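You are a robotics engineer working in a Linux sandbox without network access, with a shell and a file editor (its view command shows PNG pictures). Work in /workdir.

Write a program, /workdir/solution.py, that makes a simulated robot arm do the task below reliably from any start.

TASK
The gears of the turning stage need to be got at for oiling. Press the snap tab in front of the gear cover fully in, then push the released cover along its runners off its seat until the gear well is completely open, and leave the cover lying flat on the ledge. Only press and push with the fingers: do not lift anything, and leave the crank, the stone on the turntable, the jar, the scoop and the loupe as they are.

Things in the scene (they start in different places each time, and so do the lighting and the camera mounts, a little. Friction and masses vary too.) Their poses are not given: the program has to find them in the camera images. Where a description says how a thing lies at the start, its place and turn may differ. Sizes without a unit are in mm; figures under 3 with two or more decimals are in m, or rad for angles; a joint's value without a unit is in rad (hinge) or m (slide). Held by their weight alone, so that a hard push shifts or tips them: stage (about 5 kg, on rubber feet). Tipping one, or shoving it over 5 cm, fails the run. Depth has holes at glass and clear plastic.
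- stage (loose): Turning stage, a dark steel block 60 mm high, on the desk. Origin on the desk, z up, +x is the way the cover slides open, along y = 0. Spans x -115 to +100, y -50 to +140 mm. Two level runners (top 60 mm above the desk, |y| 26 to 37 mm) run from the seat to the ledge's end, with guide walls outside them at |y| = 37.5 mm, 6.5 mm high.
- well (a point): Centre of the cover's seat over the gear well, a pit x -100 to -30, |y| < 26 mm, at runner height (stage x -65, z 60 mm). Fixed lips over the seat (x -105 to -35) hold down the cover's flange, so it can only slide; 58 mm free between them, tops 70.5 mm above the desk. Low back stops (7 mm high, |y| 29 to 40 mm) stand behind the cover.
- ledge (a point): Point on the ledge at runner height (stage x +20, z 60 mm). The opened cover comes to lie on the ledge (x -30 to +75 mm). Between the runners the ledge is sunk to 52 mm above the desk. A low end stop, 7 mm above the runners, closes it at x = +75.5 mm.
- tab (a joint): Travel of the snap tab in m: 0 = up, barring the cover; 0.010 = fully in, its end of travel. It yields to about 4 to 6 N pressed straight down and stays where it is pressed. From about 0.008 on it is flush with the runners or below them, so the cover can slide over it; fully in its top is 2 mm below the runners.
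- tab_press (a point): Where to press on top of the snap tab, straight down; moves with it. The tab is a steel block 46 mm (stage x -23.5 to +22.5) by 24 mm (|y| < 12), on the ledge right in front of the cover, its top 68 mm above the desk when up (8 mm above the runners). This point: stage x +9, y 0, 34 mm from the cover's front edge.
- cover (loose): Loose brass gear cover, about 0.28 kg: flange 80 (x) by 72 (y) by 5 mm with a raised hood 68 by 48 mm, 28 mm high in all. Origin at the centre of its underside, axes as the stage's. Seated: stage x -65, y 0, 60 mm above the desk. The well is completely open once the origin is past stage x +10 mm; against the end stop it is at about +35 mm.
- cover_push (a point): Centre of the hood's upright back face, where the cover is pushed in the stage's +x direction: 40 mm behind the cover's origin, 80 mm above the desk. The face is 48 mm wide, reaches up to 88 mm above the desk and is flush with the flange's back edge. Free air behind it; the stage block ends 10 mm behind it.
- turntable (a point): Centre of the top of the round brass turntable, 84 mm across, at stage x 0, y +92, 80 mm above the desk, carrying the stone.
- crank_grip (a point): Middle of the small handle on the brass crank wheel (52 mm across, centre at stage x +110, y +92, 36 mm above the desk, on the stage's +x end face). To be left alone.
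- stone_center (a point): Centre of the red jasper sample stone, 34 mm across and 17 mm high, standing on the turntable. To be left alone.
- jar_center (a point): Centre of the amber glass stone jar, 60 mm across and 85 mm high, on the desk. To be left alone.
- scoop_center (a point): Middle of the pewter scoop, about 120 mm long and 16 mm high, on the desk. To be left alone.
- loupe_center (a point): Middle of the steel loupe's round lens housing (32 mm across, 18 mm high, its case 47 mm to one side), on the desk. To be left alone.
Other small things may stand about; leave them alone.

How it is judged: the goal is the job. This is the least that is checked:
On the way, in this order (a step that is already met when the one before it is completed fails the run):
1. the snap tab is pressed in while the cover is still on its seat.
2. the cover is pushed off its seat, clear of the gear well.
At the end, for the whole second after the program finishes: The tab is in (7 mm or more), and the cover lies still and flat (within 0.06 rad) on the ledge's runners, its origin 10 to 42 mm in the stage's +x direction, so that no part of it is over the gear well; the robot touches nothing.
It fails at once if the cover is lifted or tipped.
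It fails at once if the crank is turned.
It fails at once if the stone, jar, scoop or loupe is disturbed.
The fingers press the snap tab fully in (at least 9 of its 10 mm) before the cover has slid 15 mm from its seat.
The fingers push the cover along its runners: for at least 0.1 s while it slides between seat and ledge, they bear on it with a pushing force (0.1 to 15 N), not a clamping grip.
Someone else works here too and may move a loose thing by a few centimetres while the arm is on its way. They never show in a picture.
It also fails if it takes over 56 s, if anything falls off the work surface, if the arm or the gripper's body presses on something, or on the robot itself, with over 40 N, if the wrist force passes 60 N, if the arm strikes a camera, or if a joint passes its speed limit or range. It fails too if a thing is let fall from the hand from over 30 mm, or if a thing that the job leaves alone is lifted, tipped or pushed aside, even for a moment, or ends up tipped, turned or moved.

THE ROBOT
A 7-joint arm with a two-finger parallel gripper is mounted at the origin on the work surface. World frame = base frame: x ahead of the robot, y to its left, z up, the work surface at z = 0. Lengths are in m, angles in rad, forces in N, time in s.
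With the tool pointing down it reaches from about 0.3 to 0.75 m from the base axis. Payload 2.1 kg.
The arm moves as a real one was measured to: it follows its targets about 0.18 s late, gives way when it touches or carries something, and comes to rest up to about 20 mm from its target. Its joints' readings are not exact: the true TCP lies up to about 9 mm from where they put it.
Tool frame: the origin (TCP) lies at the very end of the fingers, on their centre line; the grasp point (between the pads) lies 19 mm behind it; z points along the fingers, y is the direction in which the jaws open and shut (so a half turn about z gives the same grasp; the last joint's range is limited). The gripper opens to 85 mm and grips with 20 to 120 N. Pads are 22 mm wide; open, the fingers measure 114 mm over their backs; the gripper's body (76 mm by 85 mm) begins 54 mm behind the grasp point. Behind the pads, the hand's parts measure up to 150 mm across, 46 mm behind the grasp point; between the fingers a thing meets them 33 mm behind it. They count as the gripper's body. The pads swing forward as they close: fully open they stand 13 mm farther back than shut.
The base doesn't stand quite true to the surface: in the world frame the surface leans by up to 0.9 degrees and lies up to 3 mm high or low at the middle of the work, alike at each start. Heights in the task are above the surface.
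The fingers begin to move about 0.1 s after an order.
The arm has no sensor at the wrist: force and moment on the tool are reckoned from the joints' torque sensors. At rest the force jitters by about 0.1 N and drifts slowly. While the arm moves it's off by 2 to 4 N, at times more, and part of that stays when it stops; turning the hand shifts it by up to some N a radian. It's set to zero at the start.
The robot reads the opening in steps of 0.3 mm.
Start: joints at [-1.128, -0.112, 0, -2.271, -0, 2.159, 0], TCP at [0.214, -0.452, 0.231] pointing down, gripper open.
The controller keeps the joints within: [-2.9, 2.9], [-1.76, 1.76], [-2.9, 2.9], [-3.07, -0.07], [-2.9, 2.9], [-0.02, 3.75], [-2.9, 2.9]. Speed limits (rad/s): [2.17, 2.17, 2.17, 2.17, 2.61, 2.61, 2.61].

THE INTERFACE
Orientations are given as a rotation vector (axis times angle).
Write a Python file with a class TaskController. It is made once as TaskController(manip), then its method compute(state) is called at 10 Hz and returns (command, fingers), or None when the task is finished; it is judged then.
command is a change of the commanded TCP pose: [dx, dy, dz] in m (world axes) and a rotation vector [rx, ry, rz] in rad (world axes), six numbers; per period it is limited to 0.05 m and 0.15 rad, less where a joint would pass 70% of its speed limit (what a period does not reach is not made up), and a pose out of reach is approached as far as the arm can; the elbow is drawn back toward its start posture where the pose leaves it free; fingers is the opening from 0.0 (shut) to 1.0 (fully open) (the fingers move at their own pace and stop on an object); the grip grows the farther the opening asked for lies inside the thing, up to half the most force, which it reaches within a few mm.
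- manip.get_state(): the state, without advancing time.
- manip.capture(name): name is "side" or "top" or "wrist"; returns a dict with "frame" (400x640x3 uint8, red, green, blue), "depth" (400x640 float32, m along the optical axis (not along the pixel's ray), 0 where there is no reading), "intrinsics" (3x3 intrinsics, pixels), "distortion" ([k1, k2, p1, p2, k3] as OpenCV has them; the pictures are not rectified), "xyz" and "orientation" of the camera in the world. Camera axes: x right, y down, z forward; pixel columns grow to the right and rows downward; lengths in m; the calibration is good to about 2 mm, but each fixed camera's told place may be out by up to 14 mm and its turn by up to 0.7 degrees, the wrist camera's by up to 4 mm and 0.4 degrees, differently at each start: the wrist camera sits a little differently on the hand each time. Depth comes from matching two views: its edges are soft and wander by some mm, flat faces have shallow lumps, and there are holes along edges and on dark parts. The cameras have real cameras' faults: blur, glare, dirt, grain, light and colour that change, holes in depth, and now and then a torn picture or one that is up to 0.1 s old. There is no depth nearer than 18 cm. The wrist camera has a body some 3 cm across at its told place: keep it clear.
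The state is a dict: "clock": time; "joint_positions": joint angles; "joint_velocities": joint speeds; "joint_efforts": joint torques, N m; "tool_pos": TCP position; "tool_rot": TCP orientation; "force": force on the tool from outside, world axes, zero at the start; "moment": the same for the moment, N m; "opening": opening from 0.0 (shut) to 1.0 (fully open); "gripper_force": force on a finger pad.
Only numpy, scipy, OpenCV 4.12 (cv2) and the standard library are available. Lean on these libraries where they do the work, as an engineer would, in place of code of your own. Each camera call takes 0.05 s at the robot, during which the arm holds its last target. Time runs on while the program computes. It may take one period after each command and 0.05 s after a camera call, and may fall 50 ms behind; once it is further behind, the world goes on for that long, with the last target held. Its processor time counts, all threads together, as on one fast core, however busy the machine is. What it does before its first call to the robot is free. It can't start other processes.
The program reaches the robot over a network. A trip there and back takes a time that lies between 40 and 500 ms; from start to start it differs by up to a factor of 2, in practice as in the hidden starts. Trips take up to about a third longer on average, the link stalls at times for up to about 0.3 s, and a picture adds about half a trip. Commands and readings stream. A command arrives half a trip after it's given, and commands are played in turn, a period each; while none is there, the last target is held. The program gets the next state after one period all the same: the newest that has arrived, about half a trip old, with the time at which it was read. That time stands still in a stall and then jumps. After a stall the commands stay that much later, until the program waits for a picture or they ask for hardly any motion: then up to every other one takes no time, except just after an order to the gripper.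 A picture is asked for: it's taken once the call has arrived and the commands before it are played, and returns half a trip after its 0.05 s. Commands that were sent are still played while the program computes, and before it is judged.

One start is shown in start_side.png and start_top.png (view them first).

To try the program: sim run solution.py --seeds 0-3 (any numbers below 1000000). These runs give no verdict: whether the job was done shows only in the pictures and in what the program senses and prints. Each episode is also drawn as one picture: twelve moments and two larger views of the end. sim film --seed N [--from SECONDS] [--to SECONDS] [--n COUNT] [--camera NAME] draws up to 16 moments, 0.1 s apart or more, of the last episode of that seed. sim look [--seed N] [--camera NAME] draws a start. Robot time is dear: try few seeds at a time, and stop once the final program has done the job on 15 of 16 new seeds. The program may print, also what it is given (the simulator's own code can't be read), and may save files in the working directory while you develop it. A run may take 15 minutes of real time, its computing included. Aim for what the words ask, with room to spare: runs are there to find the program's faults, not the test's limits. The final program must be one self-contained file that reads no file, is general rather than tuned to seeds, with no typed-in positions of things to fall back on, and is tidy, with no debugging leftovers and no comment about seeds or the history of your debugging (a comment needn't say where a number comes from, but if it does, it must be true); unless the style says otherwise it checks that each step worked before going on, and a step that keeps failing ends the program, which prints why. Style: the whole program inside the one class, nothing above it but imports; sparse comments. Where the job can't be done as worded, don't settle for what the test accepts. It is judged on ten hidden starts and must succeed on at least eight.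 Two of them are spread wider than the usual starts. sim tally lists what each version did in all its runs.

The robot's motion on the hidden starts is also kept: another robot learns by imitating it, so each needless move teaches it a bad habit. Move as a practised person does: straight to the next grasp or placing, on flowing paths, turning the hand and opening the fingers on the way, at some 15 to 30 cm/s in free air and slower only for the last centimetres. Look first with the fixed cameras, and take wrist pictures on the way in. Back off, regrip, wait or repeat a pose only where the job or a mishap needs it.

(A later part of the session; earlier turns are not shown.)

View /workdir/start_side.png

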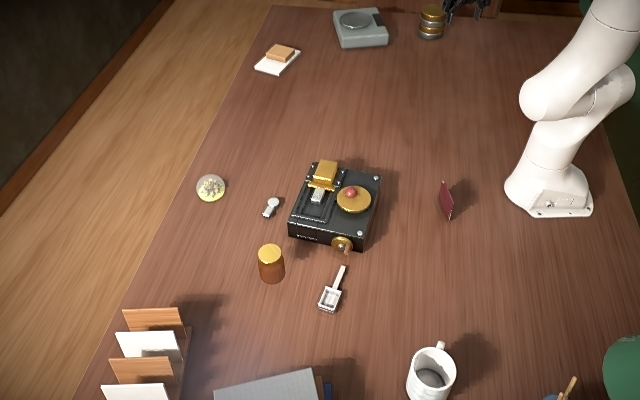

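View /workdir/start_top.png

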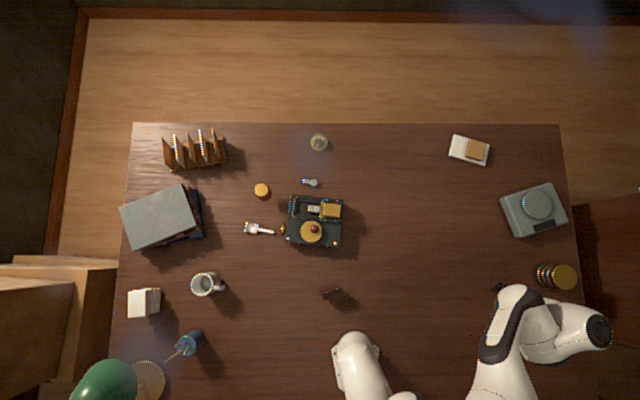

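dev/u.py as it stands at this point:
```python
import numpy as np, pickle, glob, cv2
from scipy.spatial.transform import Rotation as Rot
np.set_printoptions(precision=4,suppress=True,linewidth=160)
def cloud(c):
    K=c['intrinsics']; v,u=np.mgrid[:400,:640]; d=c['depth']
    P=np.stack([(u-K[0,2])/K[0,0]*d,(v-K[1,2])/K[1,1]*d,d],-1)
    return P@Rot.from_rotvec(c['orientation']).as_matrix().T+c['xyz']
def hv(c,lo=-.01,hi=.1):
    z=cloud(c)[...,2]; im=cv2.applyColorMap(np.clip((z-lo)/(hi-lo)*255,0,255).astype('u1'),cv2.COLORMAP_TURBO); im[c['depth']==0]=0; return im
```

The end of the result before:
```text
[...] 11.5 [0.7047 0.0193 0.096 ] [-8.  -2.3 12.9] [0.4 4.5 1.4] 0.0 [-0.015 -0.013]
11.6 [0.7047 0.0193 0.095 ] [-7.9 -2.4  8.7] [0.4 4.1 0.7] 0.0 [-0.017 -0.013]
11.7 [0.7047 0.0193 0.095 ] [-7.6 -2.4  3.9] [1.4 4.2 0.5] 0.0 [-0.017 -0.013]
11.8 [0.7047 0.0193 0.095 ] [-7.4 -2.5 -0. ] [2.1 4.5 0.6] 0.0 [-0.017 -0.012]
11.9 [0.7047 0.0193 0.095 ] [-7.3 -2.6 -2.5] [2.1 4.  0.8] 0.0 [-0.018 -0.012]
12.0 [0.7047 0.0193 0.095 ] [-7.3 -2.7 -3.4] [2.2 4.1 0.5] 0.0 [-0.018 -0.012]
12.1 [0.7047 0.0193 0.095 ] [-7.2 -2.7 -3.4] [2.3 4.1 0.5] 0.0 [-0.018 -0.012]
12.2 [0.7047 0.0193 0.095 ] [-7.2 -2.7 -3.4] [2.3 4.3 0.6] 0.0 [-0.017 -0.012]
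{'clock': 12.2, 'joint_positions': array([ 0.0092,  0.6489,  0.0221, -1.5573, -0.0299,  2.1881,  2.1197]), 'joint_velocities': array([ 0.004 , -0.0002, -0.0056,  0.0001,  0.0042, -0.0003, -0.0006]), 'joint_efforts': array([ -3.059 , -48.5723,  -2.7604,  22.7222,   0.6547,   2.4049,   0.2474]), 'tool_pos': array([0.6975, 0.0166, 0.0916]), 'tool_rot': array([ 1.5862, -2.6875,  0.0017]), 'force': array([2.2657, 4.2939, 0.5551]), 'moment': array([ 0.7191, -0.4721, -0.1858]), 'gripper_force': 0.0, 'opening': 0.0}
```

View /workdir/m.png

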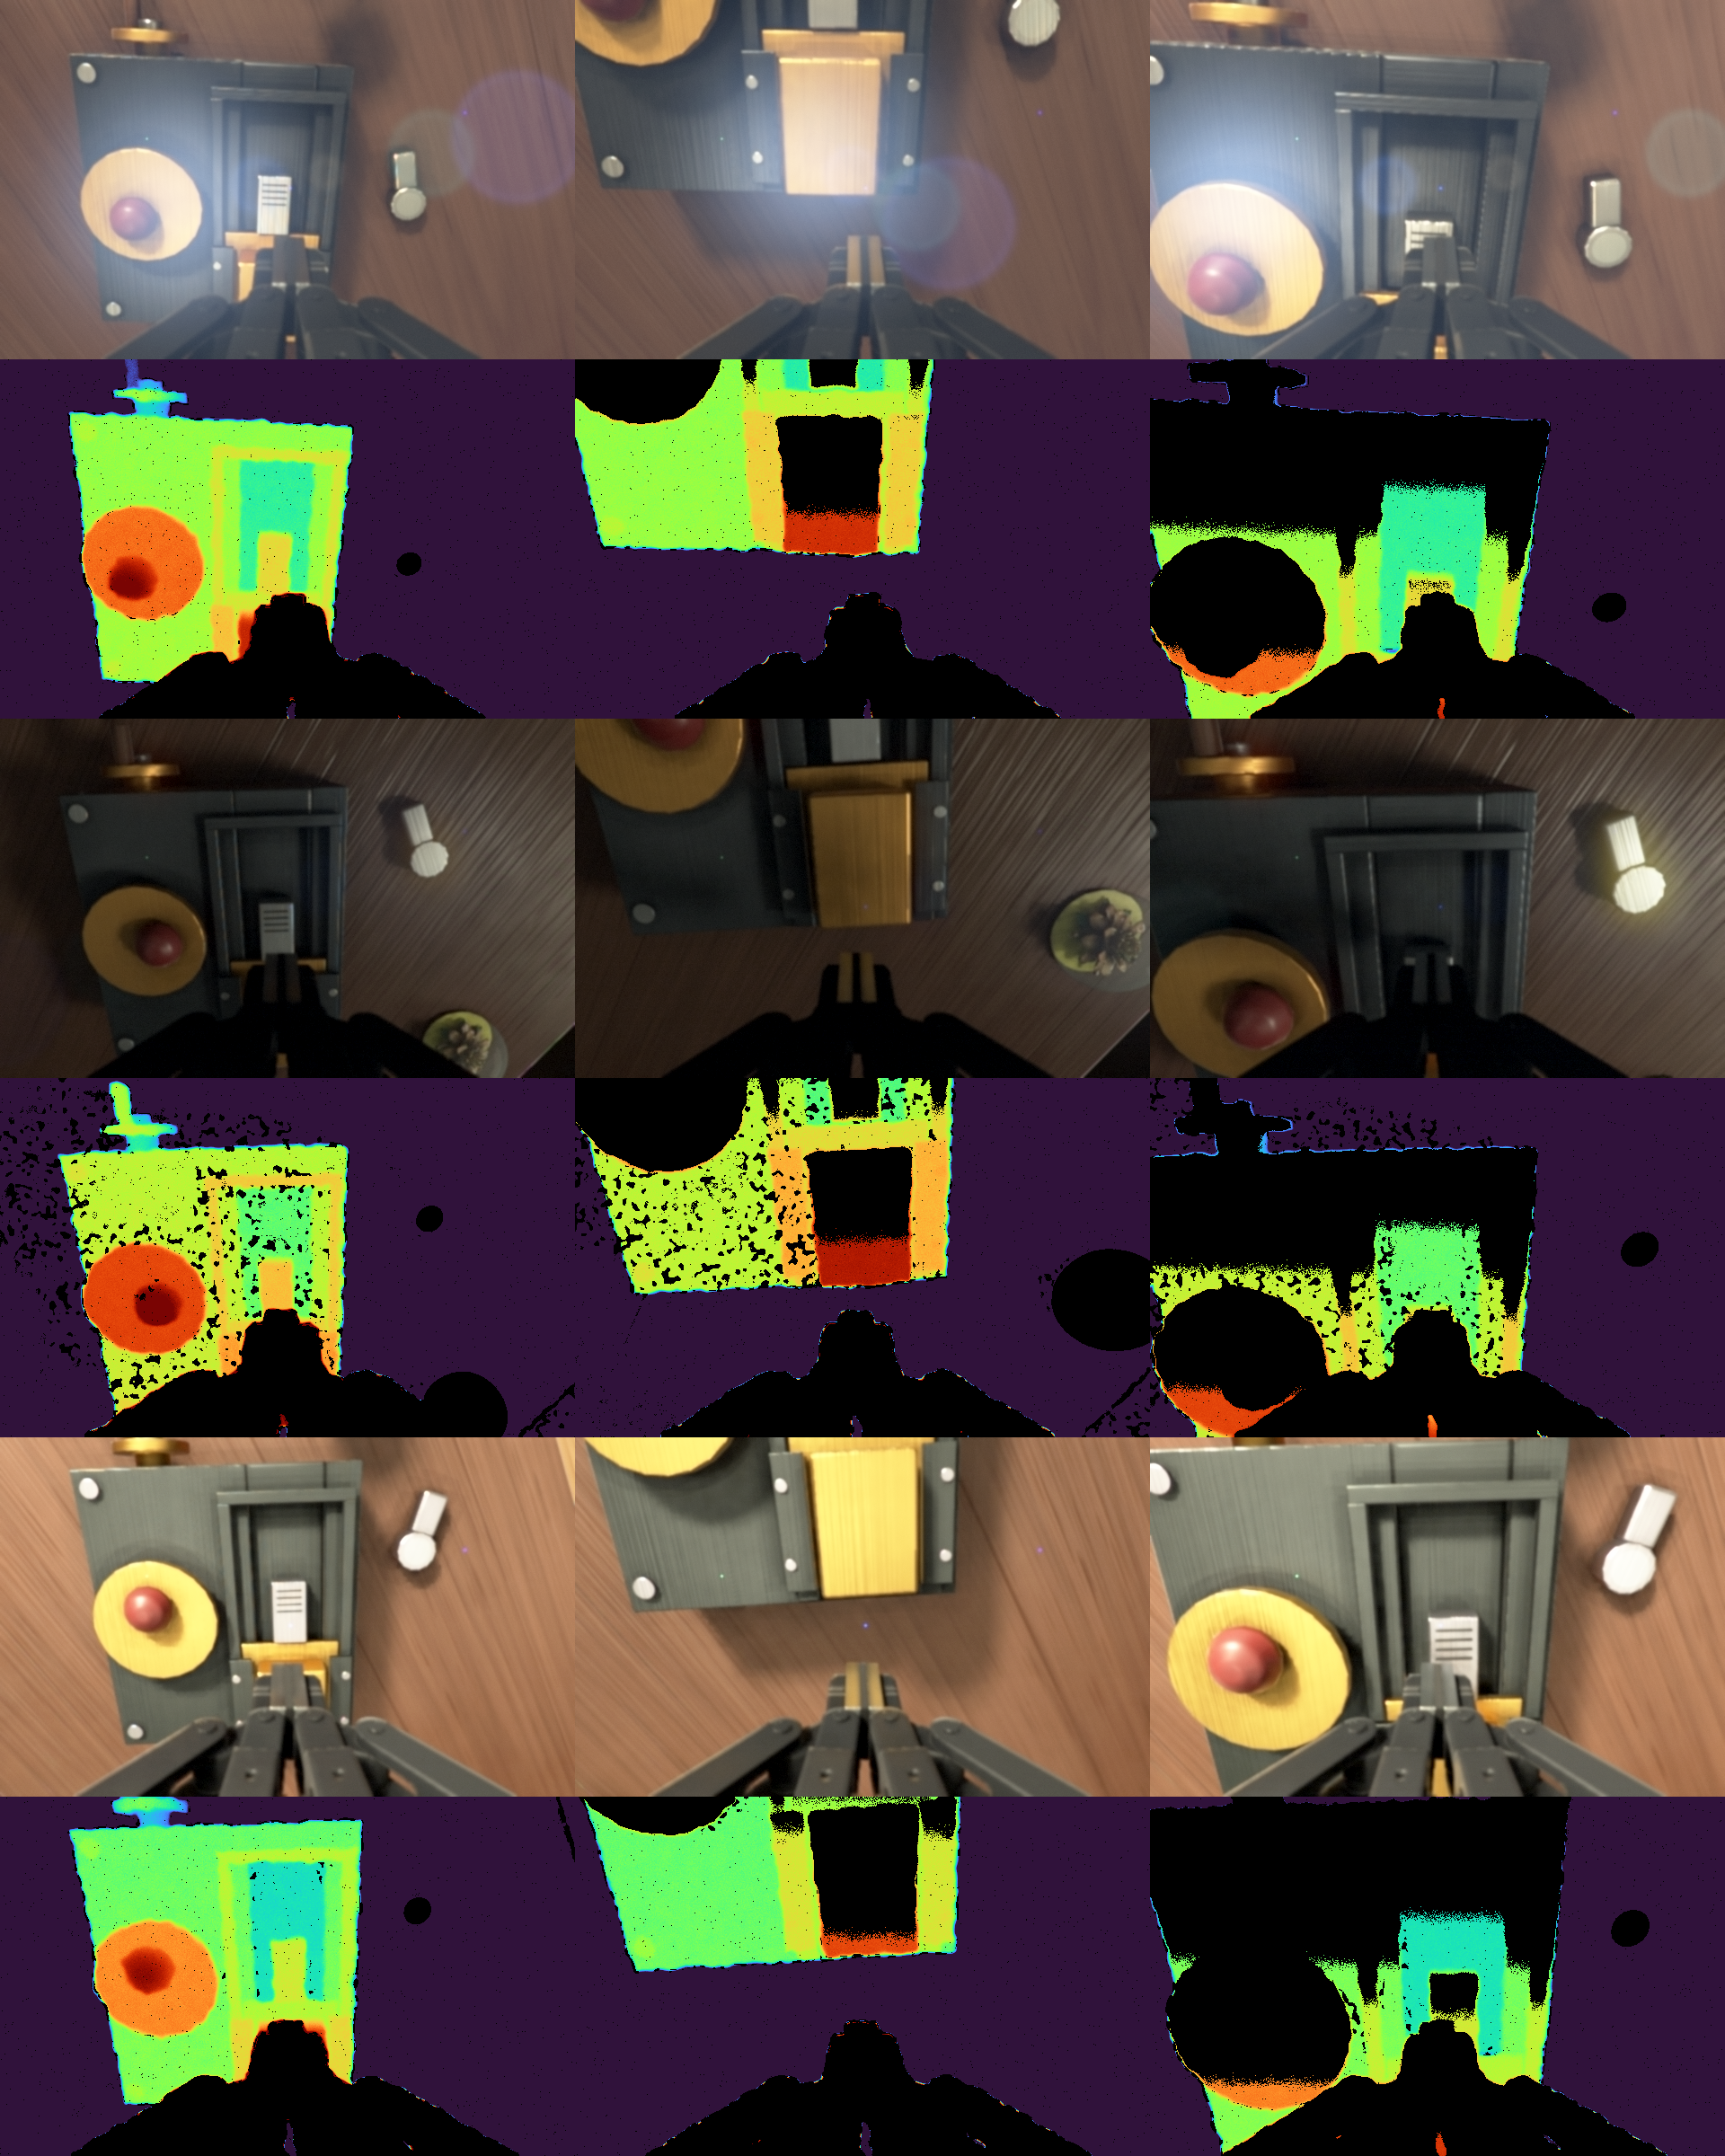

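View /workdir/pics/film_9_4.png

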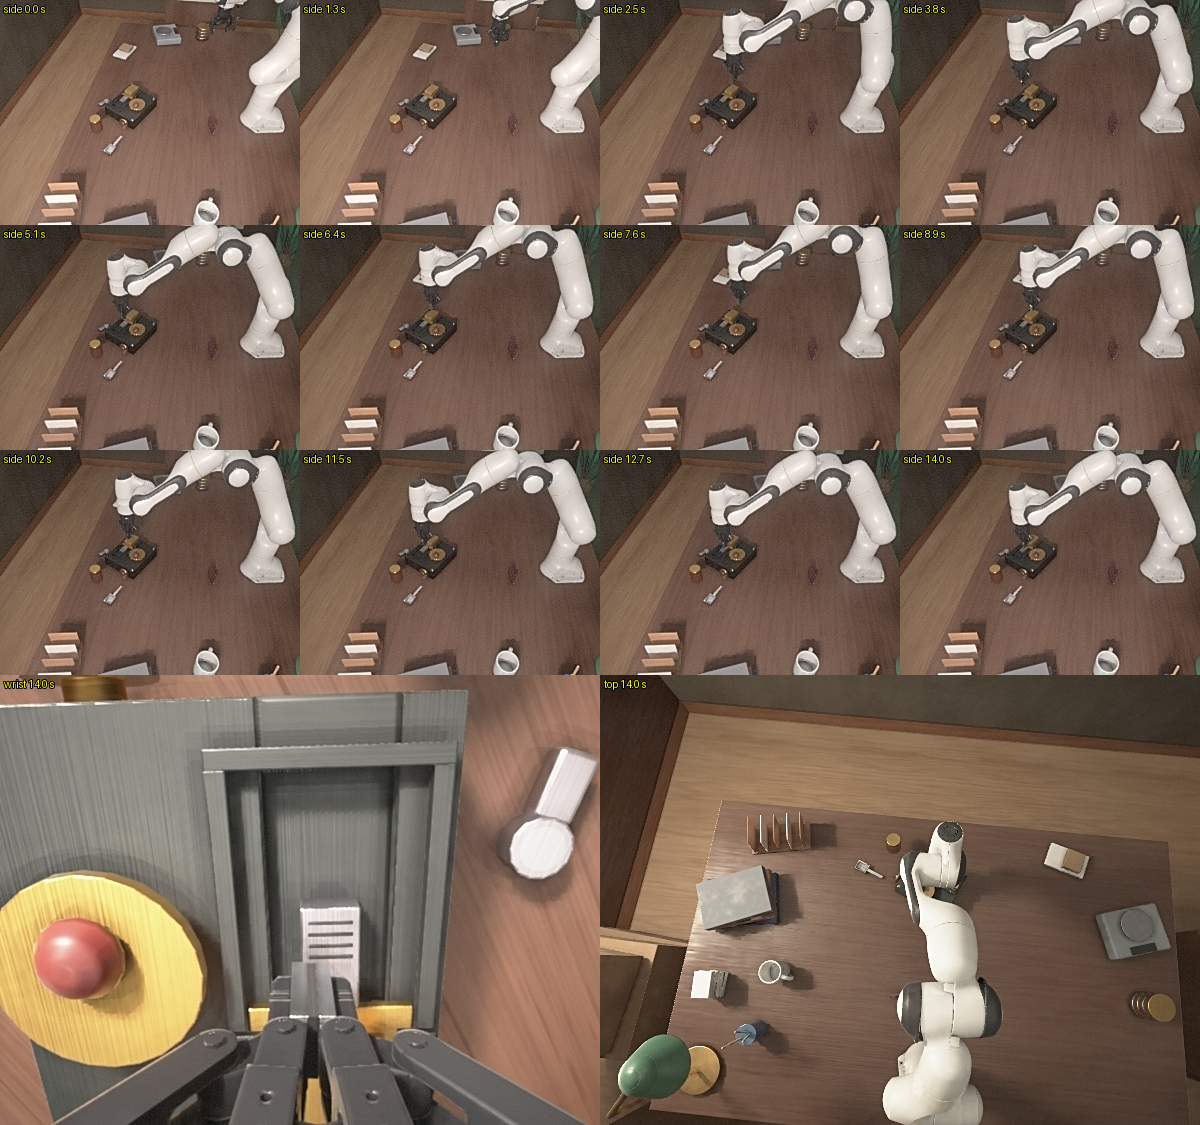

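```bash
cd /workdir; cat > solution.py <<'E'
import cv2
import numpy as np
from scipy.ndimage import map_coordinates
from scipy.spatial.transform import Rotation


class TaskController:
    """Presses the snap tab in, then pushes the gear cover onto the ledge with shut fingers."""

    PERIOD = 0.1

    # Stage geometry, in the stage frame.
    BLOCK_CENTRE = np.array([-0.0075, 0.045, 0.0])
    SEAT_X, OPEN_X = -0.065, 0.023
    TAB_X, TAB_UP, TAB_IN = 0.009, 0.068, 0.058
    HOOD_BACK, HOOD_FRONT, HOOD_TOP = 0.040, 0.028, 0.088
    PAD_HALF = 0.011
    PUSH_Z = 0.074

    # Height maps: a coarse one of the desk and a fine one of the stage.
    CELL, DESK_CORNER, DESK_CELLS, TEMPLATE_HALF = 0.005, np.array([0.15, -0.55]), (170, 230), 34
    MAP_CORNER, MAP_CELLS = np.array([-0.145, -0.080]), (275, 250)
    RELIEF_RANGE = (0.048, 0.080)

    def __init__(self, manip):
        self.manip = manip
        self.templates = [self.template(yaw) for yaw in np.radians(np.arange(0, 360, 5))]
        self.script = self.job()
        self.state = None

    def compute(self, state):
        self.state = state
        try:
            return next(self.script, None)
        except RuntimeError as reason:
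            print(f"Stopped: {reason}")
            return None

    # ---- perception ----

    def template(self, yaw):
        """The block's outline and its two high parts (hood and turntable), seen from above."""
        grid = np.arange(-self.TEMPLATE_HALF, self.TEMPLATE_HALF + 1) * self.CELL
        u, v = np.meshgrid(grid, grid, indexing="ij")
        x, y = np.cos(yaw) * u + np.sin(yaw) * v, np.cos(yaw) * v - np.sin(yaw) * u
        outside = np.maximum(abs(x) - 0.1075, abs(y) - 0.095)
        x, y = x + self.BLOCK_CENTRE[0], y + self.BLOCK_CENTRE[1]
        block = np.where(outside < 0, 1.0, np.where(outside < 0.025, -1.0, 0.0))
        high = ((abs(x + 0.071) < 0.034) & (abs(y) < 0.024)) | (np.hypot(x, y - 0.092) < 0.042)
        inner = outside < -0.008
        return yaw, block.astype(np.float32), ((high - high[inner].mean()) * inner).astype(np.float32)

    def relief(self, cover_x, tab_z):
        """Height of the stage's top on a 1 mm grid."""
        x, y = (corner + 0.001 * np.arange(n) for corner, n in zip(self.MAP_CORNER, self.MAP_CELLS))
        height = np.zeros(self.MAP_CELLS, np.float32)
        boxes = [
            (-0.115, 0.100, -0.050, 0.140, 0.060),  # block
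            (-0.100, -0.030, -0.026, 0.026, 0.0),  # well
            (-0.030, 0.0755, -0.026, 0.026, 0.052),  # ledge
            (-0.0235, 0.0225, -0.012, 0.012, tab_z),
            (-0.105, 0.0755, -0.0455, -0.0375, 0.0665),  # guide walls
            (-0.105, 0.0755, 0.0375, 0.0455, 0.0665),
            (0.0755, 0.0835, -0.0455, 0.0455, 0.067),  # end stop
            (cover_x - 0.040, cover_x + 0.040, -0.036, 0.036, 0.065),
            (cover_x - self.HOOD_BACK, cover_x + self.HOOD_FRONT, -0.024, 0.024, self.HOOD_TOP),
            (-0.105, -0.035, -0.0455, -0.029, 0.0705),  # lips
            (-0.105, -0.035, 0.029, 0.0455, 0.0705),
        ]
        for x0, x1, y0, y1, z in boxes:
            height[slice(*np.searchsorted(x, [x0, x1])), slice(*np.searchsorted(y, [y0, y1]))] = z
        height[x[:, None] ** 2 + (y - 0.092) ** 2 < 0.042 ** 2] = 0.080
        return np.clip(height, *self.RELIEF_RANGE)

    @staticmethod
    def cloud(picture, stride):
        depth = picture["depth"][::stride, ::stride]
        rows, cols = np.nonzero(depth > 0)
        pixels = np.c_[cols * stride, rows * stride, np.ones(len(rows))]
        rays = pixels @ np.linalg.inv(picture["intrinsics"]).T
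        turn = Rotation.from_rotvec(picture["orientation"]).as_matrix()
        return (rays * depth[rows, cols, None]) @ turn.T + picture["xyz"]

    def search(self, points, near_yaw=None):
        """Rough stage pose (origin, yaw) and its match score, by template matching on heights."""
        cells = np.floor((points[:, :2] - self.DESK_CORNER) / self.CELL).astype(int)
        keep = ((cells >= 0) & (cells < self.DESK_CELLS)).all(1) & (abs(points[:, 2] - 0.04) < 0.1)
        points, cells = points[keep], cells[keep]
        low = points[points[:, 2] < 0.035][::5]
        if len(low) < 50:
            return None, None, 0.0
        desk = np.array([0.0, 0.0, np.median(low[:, 2])])
        basis = np.c_[low[:, :2], np.ones(len(low))]
        for tolerance in (0.02, 0.01, 0.006):
            flat = abs(low[:, 2] - basis @ desk) < tolerance
            desk = np.linalg.lstsq(basis[flat], low[flat, 2], rcond=None)[0]
        height = points[:, 2] - points[:, :2] @ desk[:2] - desk[2]
        index = np.ravel_multi_index(cells.T, self.DESK_CELLS)

        def spread(values):
            sums = np.bincount(index, values, np.prod(self.DESK_CELLS)).reshape(self.DESK_CELLS)
            return cv2.GaussianBlur(sums.astype(np.float32), (0, 0), 0.7)

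        count = spread(np.ones(len(height))) + 0.05
        block = spread(np.clip((height - 0.035) / 0.015, -1, 1)) / count
        high = spread(np.clip((height - 0.070) / 0.012, -1, 1) * (height > 0.04)) / count
        matches = []
        for yaw, block_shape, high_shape in self.templates:
            if near_yaw is None or np.cos(yaw - near_yaw) > np.cos(0.45):
                match = cv2.matchTemplate(block, block_shape, cv2.TM_CCORR)
                match += 2 * cv2.matchTemplate(high, high_shape, cv2.TM_CCORR)
                _, score, _, (j, i) = cv2.minMaxLoc(match)
                matches.append((score / abs(block_shape).sum(), yaw, i, j))
        score, yaw, i, j = max(matches)
        centre = self.DESK_CORNER + (np.array([i, j]) + self.TEMPLATE_HALF + 0.5) * self.CELL
        xy = centre - Rotation.from_euler("z", yaw).apply(self.BLOCK_CENTRE)[:2]
        return np.r_[xy, desk @ np.r_[xy, 1]], yaw, score

    def register(self, points, origin, yaw, relief):
        """Robust Gauss-Newton fit of the relief. Returns origin, rotation and the share of points it explains."""
        turn = Rotation.from_euler("z", yaw).as_matrix()
        local = (points - origin) @ turn
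        points = points[(abs(local[:, :2] - self.BLOCK_CENTRE[:2]) < [0.125, 0.112]).all(1)]
        if len(points) < 1000:
            return origin, turn, 0.0
        points = points[::len(points) // 5000 + 1]
        for blur, scale in ((5.0, 0.008), (2.5, 0.004), (1.5, 0.003)):
            model = cv2.GaussianBlur(relief, (0, 0), blur)
            slopes = np.gradient(model, 0.001)
            for _ in range(5):
                x, y, z = ((points - origin) @ turn).T
                at = (np.array([x, y]) - self.MAP_CORNER[:, None]) / 0.001
                h, hx, hy = (map_coordinates(m, at, order=1, mode="nearest") for m in (model, *slopes))
                seen = np.clip(z, *self.RELIEF_RANGE)
                error, free = seen - h, 1.0 * (seen == z)
                jacobian = np.c_[-hx, -hy, free, y * free, -x * free, y * hx - x * hy]
                weighted = jacobian.T / (1 + (error / scale) ** 2)
                step = np.linalg.solve(weighted @ jacobian + 0.01 * np.eye(6), weighted @ error)
                origin = origin + turn @ step[:3]
                turn = turn @ Rotation.from_rotvec(step[3:]).as_matrix()
        on_top = (z > self.RELIEF_RANGE[0]) | (h > 0.055)
        share = np.mean(abs(error[on_top]) < 0.003) if on_top.sum() > 500 else 0.0
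        return origin, turn, share

    def job(self):
        yield
E
cat > dev/t2.py <<'E'
from u import *; import sys,time; sys.path.insert(0,'..'); from solution import TaskController as T
t=T(None); rel=t.relief(-.065,.068); ims=[]; allp=[]
for f in sorted(glob.glob('../data/e*.pkl')):
    log,pics,pose=pickle.load(open(f,'rb')); print(f)
    for c in pics:
        t0=time.time()
        if c['name']!='wrist': print(c['name'],t.search(t.cloud(c,1)),time.time()-t0); continue
        P=t.cloud(c,3); o,y,s=t.search(P,pose[3]); t1=time.time()
        o2,R,q=t.register(P,o,y,rel); print(o,round(y,3),round(s,2),'|',o2+R@[.009,0,.068],Rot.from_matrix(R).as_euler('ZYX'),round(q,2),round(t1-t0,3),round(time.time()-t1,3))
        L=(t.cloud(c,1)-o2)@R; allp.append(L)
L=np.vstack(allp); L=L[L[:,2]>.045]
ij=np.round((L[:,:2]-t.MAP_CORNER)*1000).astype(int); k=((ij>=0)&(ij<t.MAP_CELLS)).all(1); idx=np.ravel_multi_index(ij[k].T,t.MAP_CELLS); n=np.prod(t.MAP_CELLS)
H=(np.bincount(idx,L[k,2],n)/(1e-9+np.bincount(idx,None,n))).reshape(t.MAP_CELLS)
cm=lambda z,lo,hi: cv2.resize(cv2.applyColorMap(np.clip((z-lo)/(hi-lo)*255,0,255).astype('u1'),cv2.COLORMAP_TURBO),None,fx=2.5,fy=2.5,interpolation=0)
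cv2.imwrite('../m.png',np.hstack([cm(H,.045,.09),cm(rel,.045,.09),cm(np.clip(H,.048,.08)-rel,-.008,.008)]))
E
cd dev; python3 t2.py
```

View /workdir/m.png

```text
../data/e5814.pkl
top (array([ 0.5815, -0.0847,  0.0088]), np.float64(1.1344640137963142), np.float32(1.0870724)) 0.0860595703125
[ 0.5615 -0.0947  0.0047] 1.134 0.87 | [ 0.569  -0.0888  0.0725] [1.0992 0.01   0.001 ] 0.91 0.011 0.011
[ 0.5665 -0.0897  0.0048] 1.134 0.78 | [ 0.5694 -0.0872  0.0727] [1.0997 0.0068 0.0004] 0.89 0.011 0.011
[ 0.5602 -0.1135  0.0033] 1.047 0.49 | [ 0.57   -0.0867  0.0706] [ 1.0963  0.0186 -0.0007] 0.93 0.011 0.009
[ 0.5537 -0.1072  0.005 ] 0.96 0.52 | [ 0.5665 -0.0924  0.0727] [ 1.1037  0.0095 -0.0008] 0.88 0.01 0.007
side (array([ 0.5852, -0.0785, -0.0072]), np.float64(1.0471975511965976), np.float32(0.8645123)) 0.06914734840393066
../data/e6077.pkl
top (array([ 0.6077,  0.1915, -0.006 ]), np.float64(2.0943951023931953), np.float32(1.0902239)) 0.06862449645996094
[0.6127 0.1665 0.0084] 2.094 0.85 | [0.6093 0.1754 0.0762] [2.1303 0.008  0.0067] 0.91 0.01 0.01
[0.6077 0.1715 0.0086] 2.094 0.7 | [0.6092 0.1774 0.0763] [2.1299 0.0014 0.0054] 0.89 0.01 0.009
[0.6301 0.1533 0.0071] 2.007 0.51 | [0.6089 0.1779 0.0746] [2.1248 0.0135 0.0035] 0.93 0.01 0.008
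[0.6172 0.1449 0.0087] 1.92 0.45 | [0.6141 0.1707 0.0764] [2.1406 0.0057 0.0044] 0.91 0.01 0.009
side (array([ 0.6051,  0.1645, -0.0141]), np.float64(2.181661564992912), np.float32(0.6956013)) 0.06493210792541504
../data/e7002.pkl
top (array([ 0.7002,  0.0115, -0.0144]), np.float64(1.0471975511965976), np.float32(1.0608773)) 0.06734037399291992
[0.7065 0.0153 0.001 ] 1.134 0.87 | [0.7091 0.0191 0.0693] [1.0905 0.0112 0.0022] 0.91 0.01 0.011
[0.7002 0.0165 0.0015] 1.047 0.78 | [0.7096 0.0208 0.0698] [1.0896 0.0105 0.0027] 0.92 0.01 0.01
[ 0.6965  0.0053 -0.001 ] 1.134 0.4 | [0.7097 0.02   0.0671] [1.0768 0.0178 0.0005] 0.93 0.01 0.008
[ 0.6868 -0.0057  0.0018] 0.873 0.43 | [0.7067 0.016  0.0699] [1.0941 0.0162 0.0008] 0.86 0.009 0.009
side (array([ 0.7052,  0.0115, -0.014 ]), np.float64(1.0471975511965976), np.float32(0.85264)) 0.06923556327819824
```

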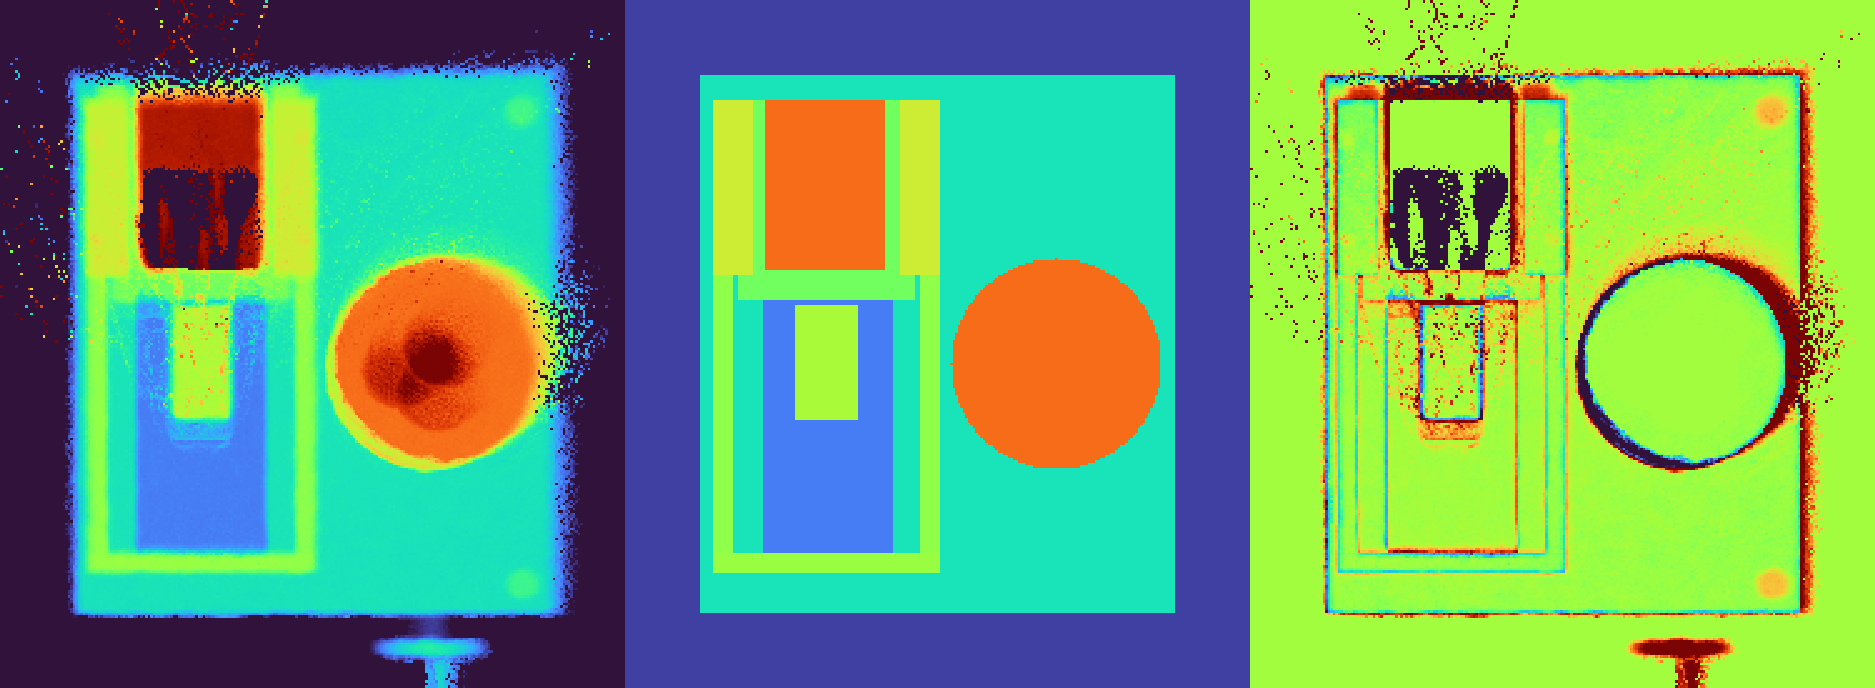

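```bash
cd /workdir; python3 - <<'E'
s=open('solution.py').read()
s=s[:s.index("    def job(self):")]
s=s.replace("for _ in range(5):","for _ in range(7):")
s=s.replace("""        self.script = self.job()
        self.state = None
""","""        self.script = self.job()
        self.state = None
        self.origin = self.turn = None  # stage pose
        self.goal = self.sent = self.hand_yaw = None  # where the TCP should be, and its commanded pose
        self.velocity, self.trim = np.zeros(3), np.zeros(3)
        self.trail = deque(maxlen=9)
        self.trimmed_at = None
""")
s="from collections import deque\n\n"+s
s=s.replace("    PUSH_Z = 0.074\n","""    PUSH_Z, LOOK_Z = 0.074, 0.122

    PRESS_FORCE, JAM_FORCE = 12.0, 12.0
    TRIES = 3
""")
s+='''    def find_stage(self):
        for camera in ("top", "side") * self.TRIES:
            origin, yaw, score = self.search(self.cloud(self.manip.capture(camera), 1))
            if score > 0.65:
                self.origin, self.turn = origin, Rotation.from_euler("z", yaw).as_matrix()
                return
        raise RuntimeError("the fixed cameras do not show the stage")

    def look(self, cover_x, tab_z):
        """Fits the stage in a wrist picture. Returns origin, rotation and stage-frame points, or None."""
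        points = self.cloud(self.manip.capture("wrist"), 3)
        relief = self.relief(cover_x, tab_z)
        fits = [self.register(points, self.origin, self.stage_yaw(), relief)]
        origin, yaw, score = self.search(points, self.stage_yaw())
        if score > 0.2:
            fits.append(self.register(points, origin, yaw, relief))
        origin, turn, share = max(fits, key=lambda fit: fit[2])
        self.velocity = 0.6 * self.velocity  # the arm slows while the picture is taken
        if share < 0.75 or turn[2, 2] < np.cos(0.08):
            return None
        return origin, turn, (points - origin) @ turn

    def sure_look(self, cover_x, tab_z):
        for _ in range(2 * self.TRIES):
            view = self.look(cover_x, tab_z)
            if view is not None:
                return view
            yield from self.glide(self.goal + [0, 0, 0.008], 0.3)
        raise RuntimeError("the wrist camera does not show the stage")

    def stage_yaw(self):
        return np.arctan2(self.turn[1, 0], self.turn[0, 0])

    def world(self, x, y, z):
        return self.origin + self.turn @ [x, y, z]

    def local(self, point):
        return (point - self.origin) @ self.turn

    def tip(self):
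        return self.local(self.state["tool_pos"])

    # ---- motion ----

    def step(self, goal, yaw=None, pressing=None):
        """One period's command. The arm's sag and friction are trimmed out, except along `pressing`."""
        if self.state["clock"] != self.trimmed_at:
            self.trimmed_at = self.state["clock"]
            # Measuring against the recent path keeps the arm's lag out of the error.
            trail = np.array(self.trail)
            path = np.linspace(trail[:-1], trail[1:], 20).reshape(-1, 3)
            errors = path - self.state["tool_pos"]
            error = errors[np.linalg.norm(errors, axis=1).argmin()]
            if pressing is not None:
                error = error - (error @ pressing) * pressing
            speed = np.linalg.norm(np.diff(trail, axis=0), axis=1).mean() / self.PERIOD
            self.trim = np.clip(self.trim + 0.18 / (1 + (speed / 0.12) ** 2) * error, -0.025, 0.025)
        yaw = self.hand_yaw if yaw is None else yaw
        command = np.r_[goal + self.trim - self.sent, 0.0, 0.0, yaw - self.hand_yaw]
        self.velocity = (goal - self.goal) / self.PERIOD
        self.goal, self.sent, self.hand_yaw = goal, goal + self.trim, yaw
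        self.trail.append(goal)
        return command, 0.0

    def glide(self, goal, seconds, end_velocity=(0, 0, 0), yaw=None, pressing=None):
        """Cubic path that carries on from the present velocity; end_velocity is in stage axes."""
        count = int(np.ceil(seconds / self.PERIOD - 1e-6))
        times = np.arange(count + 1) * self.PERIOD
        yaw = self.hand_yaw if yaw is None else yaw
        path = CubicHermiteSpline(
            times[[0, -1]],
            [np.r_[self.goal, self.hand_yaw], np.r_[goal, yaw]],
            [np.r_[self.velocity, 0], np.r_[self.turn @ end_velocity, 0]],
        )
        for pose in path(times[1:]):
            yield self.step(pose[:3], pose[3], pressing)

    def working_yaw(self):
        """Hand yaw with the camera toward the ledge, as far as the last joint allows."""
        azimuth = np.arctan2(self.origin[1], self.origin[0])
        last_joint = (azimuth - self.stage_yaw()) % (2 * np.pi) - np.pi
        return azimuth - np.clip(last_joint, -2.6, 2.6)

    def travel_time(self, goal, speed, least):
        turning = abs(self.working_yaw() - self.hand_yaw)
        return max(np.linalg.norm(goal - self.goal) / speed, turning / 0.7, least)

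    # ---- the job ----

    def job(self):
        self.goal = self.sent = self.state["tool_pos"]
        self.trail.extend([self.goal] * 2)
        x_axis = Rotation.from_rotvec(self.state["tool_rot"]).as_matrix()[:, 0]
        self.hand_yaw = np.arctan2(x_axis[1], x_axis[0])
        self.find_stage()
        yield from self.approach()
        cover_x = self.SEAT_X
        for _ in range(self.TRIES):
            if cover_x < self.SEAT_X + 0.010:
                yield from self.press_tab()
            if not (yield from self.go_behind(cover_x)):
                problem = "the tab does not stay in"
                continue
            yield from self.push_cover()
            cover_x = yield from self.withdraw()
            if cover_x > 0.014:
                print(f"Done: the cover lies flat on the ledge at x = {1000 * cover_x:.0f} mm.")
                return
            problem = f"the cover sticks at x = {1000 * cover_x:.0f} mm"
        raise RuntimeError(problem)

    def approach(self):
        """Sweeps in toward the tab, with a first wrist picture on the way."""
        tab = self.world(self.TAB_X, 0, self.LOOK_Z)
        heading = (tab - self.goal) * [1, 1, 0]
        heading /= np.linalg.norm(heading)
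        gate = tab - 0.055 * heading + [0, 0, 0.055]
        swing = np.arctan2(gate[1], gate[0]) - self.working_yaw() - self.state["joint_positions"][6]
        seconds = self.travel_time(gate, 0.23, abs(swing) / 1.0)
        yield from self.glide(gate, seconds, (0.15 * heading - [0, 0, 0.06]) @ self.turn, self.working_yaw())
        view = self.look(self.SEAT_X, self.TAB_UP)
        if view is not None:
            self.origin, self.turn, _ = view

    def line_up(self):
        """Comes down over the tab, and follows the stage if it has been moved."""
        for _ in range(self.TRIES + 1):
            above = self.world(self.TAB_X, 0, self.LOOK_Z)
            sink = min(0.04, max(0.0, self.goal[2] - above[2]))
            yield from self.glide(above, self.travel_time(above, 0.12, 0.6), (0, 0, -sink), self.working_yaw())
            self.origin, self.turn, _ = yield from self.sure_look(self.SEAT_X, self.TAB_UP)
            if np.linalg.norm(self.local(above)[:2] - [self.TAB_X, 0]) < 0.018:
                return
        raise RuntimeError("the stage does not stay in one place")

    def press_tab(self):
        up = self.turn[:, 2]
        for _ in range(self.TRIES):
            yield from self.line_up()
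            near = self.world(self.TAB_X, 0, self.TAB_UP + 0.008)
            yield from self.glide(near, 0.7, (0, 0, -0.035), self.working_yaw())
            rest = self.state["force"] @ up
            heights = deque(maxlen=3)
            for _ in range(40):
                force = self.state["force"] @ up - rest
                heights.append((self.state["clock"], self.tip()[2]))
                (then, before), (now, height) = heights[0], heights[-1]
                stalled = now - then > 0.15 and before - height < 0.001
                if force > 2 * self.PRESS_FORCE or (force > self.PRESS_FORCE and stalled):
                    break
                speed = np.clip(0.0028 * (self.PRESS_FORCE + 2 - force), 0, 0.035)
                if self.local(self.goal)[2] < self.TAB_IN - 0.035:
                    break
                yield self.step(self.goal - speed * self.PERIOD * up, pressing=up)
            bottomed = force > self.PRESS_FORCE and abs(height - self.TAB_IN) < 0.008
            if bottomed:
                # The tab's end of travel gives the stage's height by touch.
                self.origin = self.origin + (height - self.TAB_IN) * up
                return
            yield from self.glide(self.world(self.TAB_X, 0, self.LOOK_Z), 0.8, pressing=up)
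        raise RuntimeError("the tab does not go fully in")

    def go_behind(self, cover_x):
        """Hops over the hood and comes down behind it. Returns False if the tab is seen standing up."""
        back = cover_x - self.HOOD_BACK - self.PAD_HALF
        if self.tip()[2] < self.HOOD_TOP:
            rise = self.world(self.TAB_X - 0.018, 0, self.LOOK_Z - 0.012)
            yield from self.glide(rise, 0.6, (-0.11, 0, 0.10), pressing=self.turn[:, 2])
        over = self.world(back - 0.004, 0, self.LOOK_Z + 0.004)
        yield from self.glide(over, self.travel_time(over, 0.16, 0.6), (-0.08, 0, -0.03))
        origin, turn, points = yield from self.sure_look(cover_x, self.TAB_IN)
        on_tab = points[(abs(points[:, 0]) < 0.019) & (abs(points[:, 1]) < 0.008)]
        if cover_x < self.SEAT_X + 0.010 and len(on_tab) > 20 and np.median(on_tab[:, 2]) > self.TAB_IN + 0.002:
            return False
        if np.linalg.norm(self.local(origin)[:2]) > 0.012:
            yield from self.glide(over, 0.3)
            self.origin, self.turn, _ = yield from self.sure_look(cover_x, self.TAB_IN)
            over = self.world(back - 0.016, 0, self.LOOK_Z)
            yield from self.glide(over, self.travel_time(over, 0.1, 0.6), yaw=self.working_yaw())
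        yield from self.glide(self.world(back - 0.016, 0, self.PUSH_Z + 0.002), 0.7, (0.025, 0, -0.025))
        return True

    def push_cover(self):
        """Pushes to the middle of the open range, short of the end stop; gives up on a jam."""
        ahead = self.turn[:, 0]
        end = self.OPEN_X - self.HOOD_BACK - self.PAD_HALF
        rest = self.state["force"] @ ahead
        start = self.local(self.goal)[0] + 0.018
        strokes = [(start, 0.4, 0.06), (end + 0.003, max(0.5, (end - start) / 0.08), 0.0)]
        for x, seconds, speed in strokes:
            for command in self.glide(self.world(x, 0, self.PUSH_Z), seconds, (speed, 0, 0), pressing=ahead):
                yield command
                if rest - self.state["force"] @ ahead > self.JAM_FORCE:
                    return
        for _ in range(12):
            if self.tip()[0] > end - 0.005 or rest - self.state["force"] @ ahead > self.JAM_FORCE:
                return
            yield self.step(self.goal)

    def withdraw(self):
        """Backs off and rises, then measures where the cover lies."""
        x = self.tip()[0]
        self.velocity = np.zeros(3)
        yield from self.glide(self.world(x - 0.010, 0, self.PUSH_Z + 0.016), 0.4, (-0.02, 0, 0.11))
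        yield from self.glide(self.world(x - 0.012, 0, 0.170), 0.6)
        for _ in range(self.TRIES):
            self.origin, self.turn, points = yield from self.sure_look(
                x + self.PAD_HALF + self.HOOD_BACK, self.TAB_IN)
            hood = points[(abs(points[:, 1]) < 0.018) & (abs(points[:, 2] - self.HOOD_TOP) < 0.005)]
            if len(hood) > 100:
                front = np.percentile(hood[:, 0], 99)
                hood = hood[(hood[:, 0] < front - 0.005) & (hood[:, 0] > front - 0.060)]
                slope = np.linalg.lstsq(np.c_[hood[:, :2], np.ones(len(hood))], hood[:, 2], rcond=None)[0][:2]
                if np.linalg.norm(slope) < 0.05:
                    return front - self.HOOD_FRONT
            yield from self.glide(self.goal + [0, 0, 0.008], 0.3)
        raise RuntimeError("the cover is not seen lying flat on the runners")
'''
s=s.replace("from scipy.ndimage","from scipy.interpolate import CubicHermiteSpline\nfrom scipy.ndimage")
open('solution.py','w').write(s)
E
cat > dev/wrap.py <<'E'

import pickle, time
_B=TaskController
class _M:
    def __init__(s,m): s.m=m; s.pics=[]
    def capture(s,n):
        c=s.m.capture(n); c['name']=n; s.pics.append(c); return c
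class TaskController(_B):
    def __init__(s,m):
        super().__init__(_M(m)); s.log=[]
    def look(s,*a):
        v=super().look(*a)
        cam=s.local(s.manip.pics[-1]['xyz'])
        if v is None: print('look FAILED',round(s.state['clock'],1))
        else:
            p=v[2]; t=p[(abs(p[:,0])<.019)&(abs(p[:,1])<.008)]
            print('look t',round(s.state['clock'],1),'cam',(cam*1e3).round(),'shift',((s.local(v[0]+v[1]@[.009,0,.068])-[.009,0,.068])*1e3).round(1),'dyaw',round(np.degrees(np.arctan2(v[1][1,0],v[1][0,0])-s.stage_yaw()),1),'q',np.round(s.q,2),'tab',len(t),round(np.median(t[:,2])*1e3,1) if len(t) else '')
        s.q=[]
        return v
    q=[]
    def register(s,*a):
        r=super().register(*a); s.q=s.q+[r[2]]; return r
    def compute(s,st):
        r=super().compute(st)
        g=s.script; names=[]
        while g is not None and getattr(g,'gi_frame',None): names.append(g.gi_code.co_name); g=g.gi_yieldfrom
        if s.origin is not None: s.log.append((st,s.local(s.goal),s.tip(),st['force']@s.turn,s.trim@s.turn,'/'.join(names[1:]),s.origin,s.turn))
        if r is None:
            n=f'/workdir/data/r{int(abs(s.manip.pics[0]["xyz"][0])*1e6)}.pkl'; print(n,s.origin.round(3),round(np.degrees(s.stage_yaw())))
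            pickle.dump((s.log,s.manip.pics),open(n,'wb'))
        return r
E
cat > dev/show.py <<'E'
from u import *; import sys
log,_=pickle.load(open(sys.argv[1],'rb'))
f=lambda v,k=1e3:' '.join(f'{x*k:6.1f}' for x in v)
for st,g,t,F,tr,n,*_ in log:
    if st['clock']>float(sys.argv[2]): print(f"{st['clock']:5.2f} g",f(g),'| t',f(t),'| F',f(F,1),'| tr',f(tr),n)
E
cat solution.py dev/wrap.py > dev/logged.py; sim run dev/logged.py --seeds 1-2
```

```text
seed 1: ran (12.92 s, 0.05 s of it while the program computed)
  peaks (forces smoothed over 0.04 s; joint_speed as a share of its limit): {'wrist_N': 14.53, 'joint_speed': 0.27}
  printed:
    look t 3.3 cam [ 58.  92. 332.] shift [-23.7   7.5  12. ] dyaw 2.4 q [0.91 0.91] tab 157 68.0
    look t 4.1 cam [ 96.  21. 281.] shift [ 0.8 -1.3  1.5] dyaw -0.0 q [0.92 0.91] tab 197 68.1
    look t 7.8 cam [-10.   5. 275.] shift [ 1.4  0.4 -0.4] dyaw 0.3 q [0.92 0.92] tab 222 57.9
    look t 11.4 cam [ 41.   8. 294.] shift [-0.5  0.3  0.3] dyaw -0.2 q [0.91 0.91] tab 239 87.7
    Done: the cover lies flat on the ledge at x = 18 mm.
    /workdir/data/r341495.pkl [0.614 0.168 0.008] 122
seed 2: ran (11.72 s, 0.06 s of it while the program computed)
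  peaks (forces smoothed over 0.04 s; joint_speed as a share of its limit): {'wrist_N': 17.7, 'joint_speed': 0.47}
  printed:
    look t 2.3 cam [ 10.  51. 331.] shift [-18.7   9.6  -6. ] dyaw -1.8 q [0.94 0.94] tab 166 68.0
    look t 3.1 cam [ 85.  15. 284.] shift [ 1.5 -0.1  1.2] dyaw -0.1 q [0.93 0.93] tab 202 68.2
    look t 6.7 cam [-13. -10. 268.] shift [ 1.4  0.7 -1.9] dyaw 0.5 q [0.92 0.93] tab 226 58.2
    look t 10.2 cam [ 39.  -4. 289.] shift [ 0.1  0.3 -0.9] dyaw -0.1 q [0.91 0.92] tab 255 87.8
    Done: the cover lies flat on the ledge at x = 17 mm.
    /workdir/data/r360061.pkl [ 0.565 -0.097  0.004] 63
seed 1 drawn, picture: /workdir/pics/film_11_1.png
seed 2 drawn, picture: /workdir/pics/film_11_2.png
2 run
```

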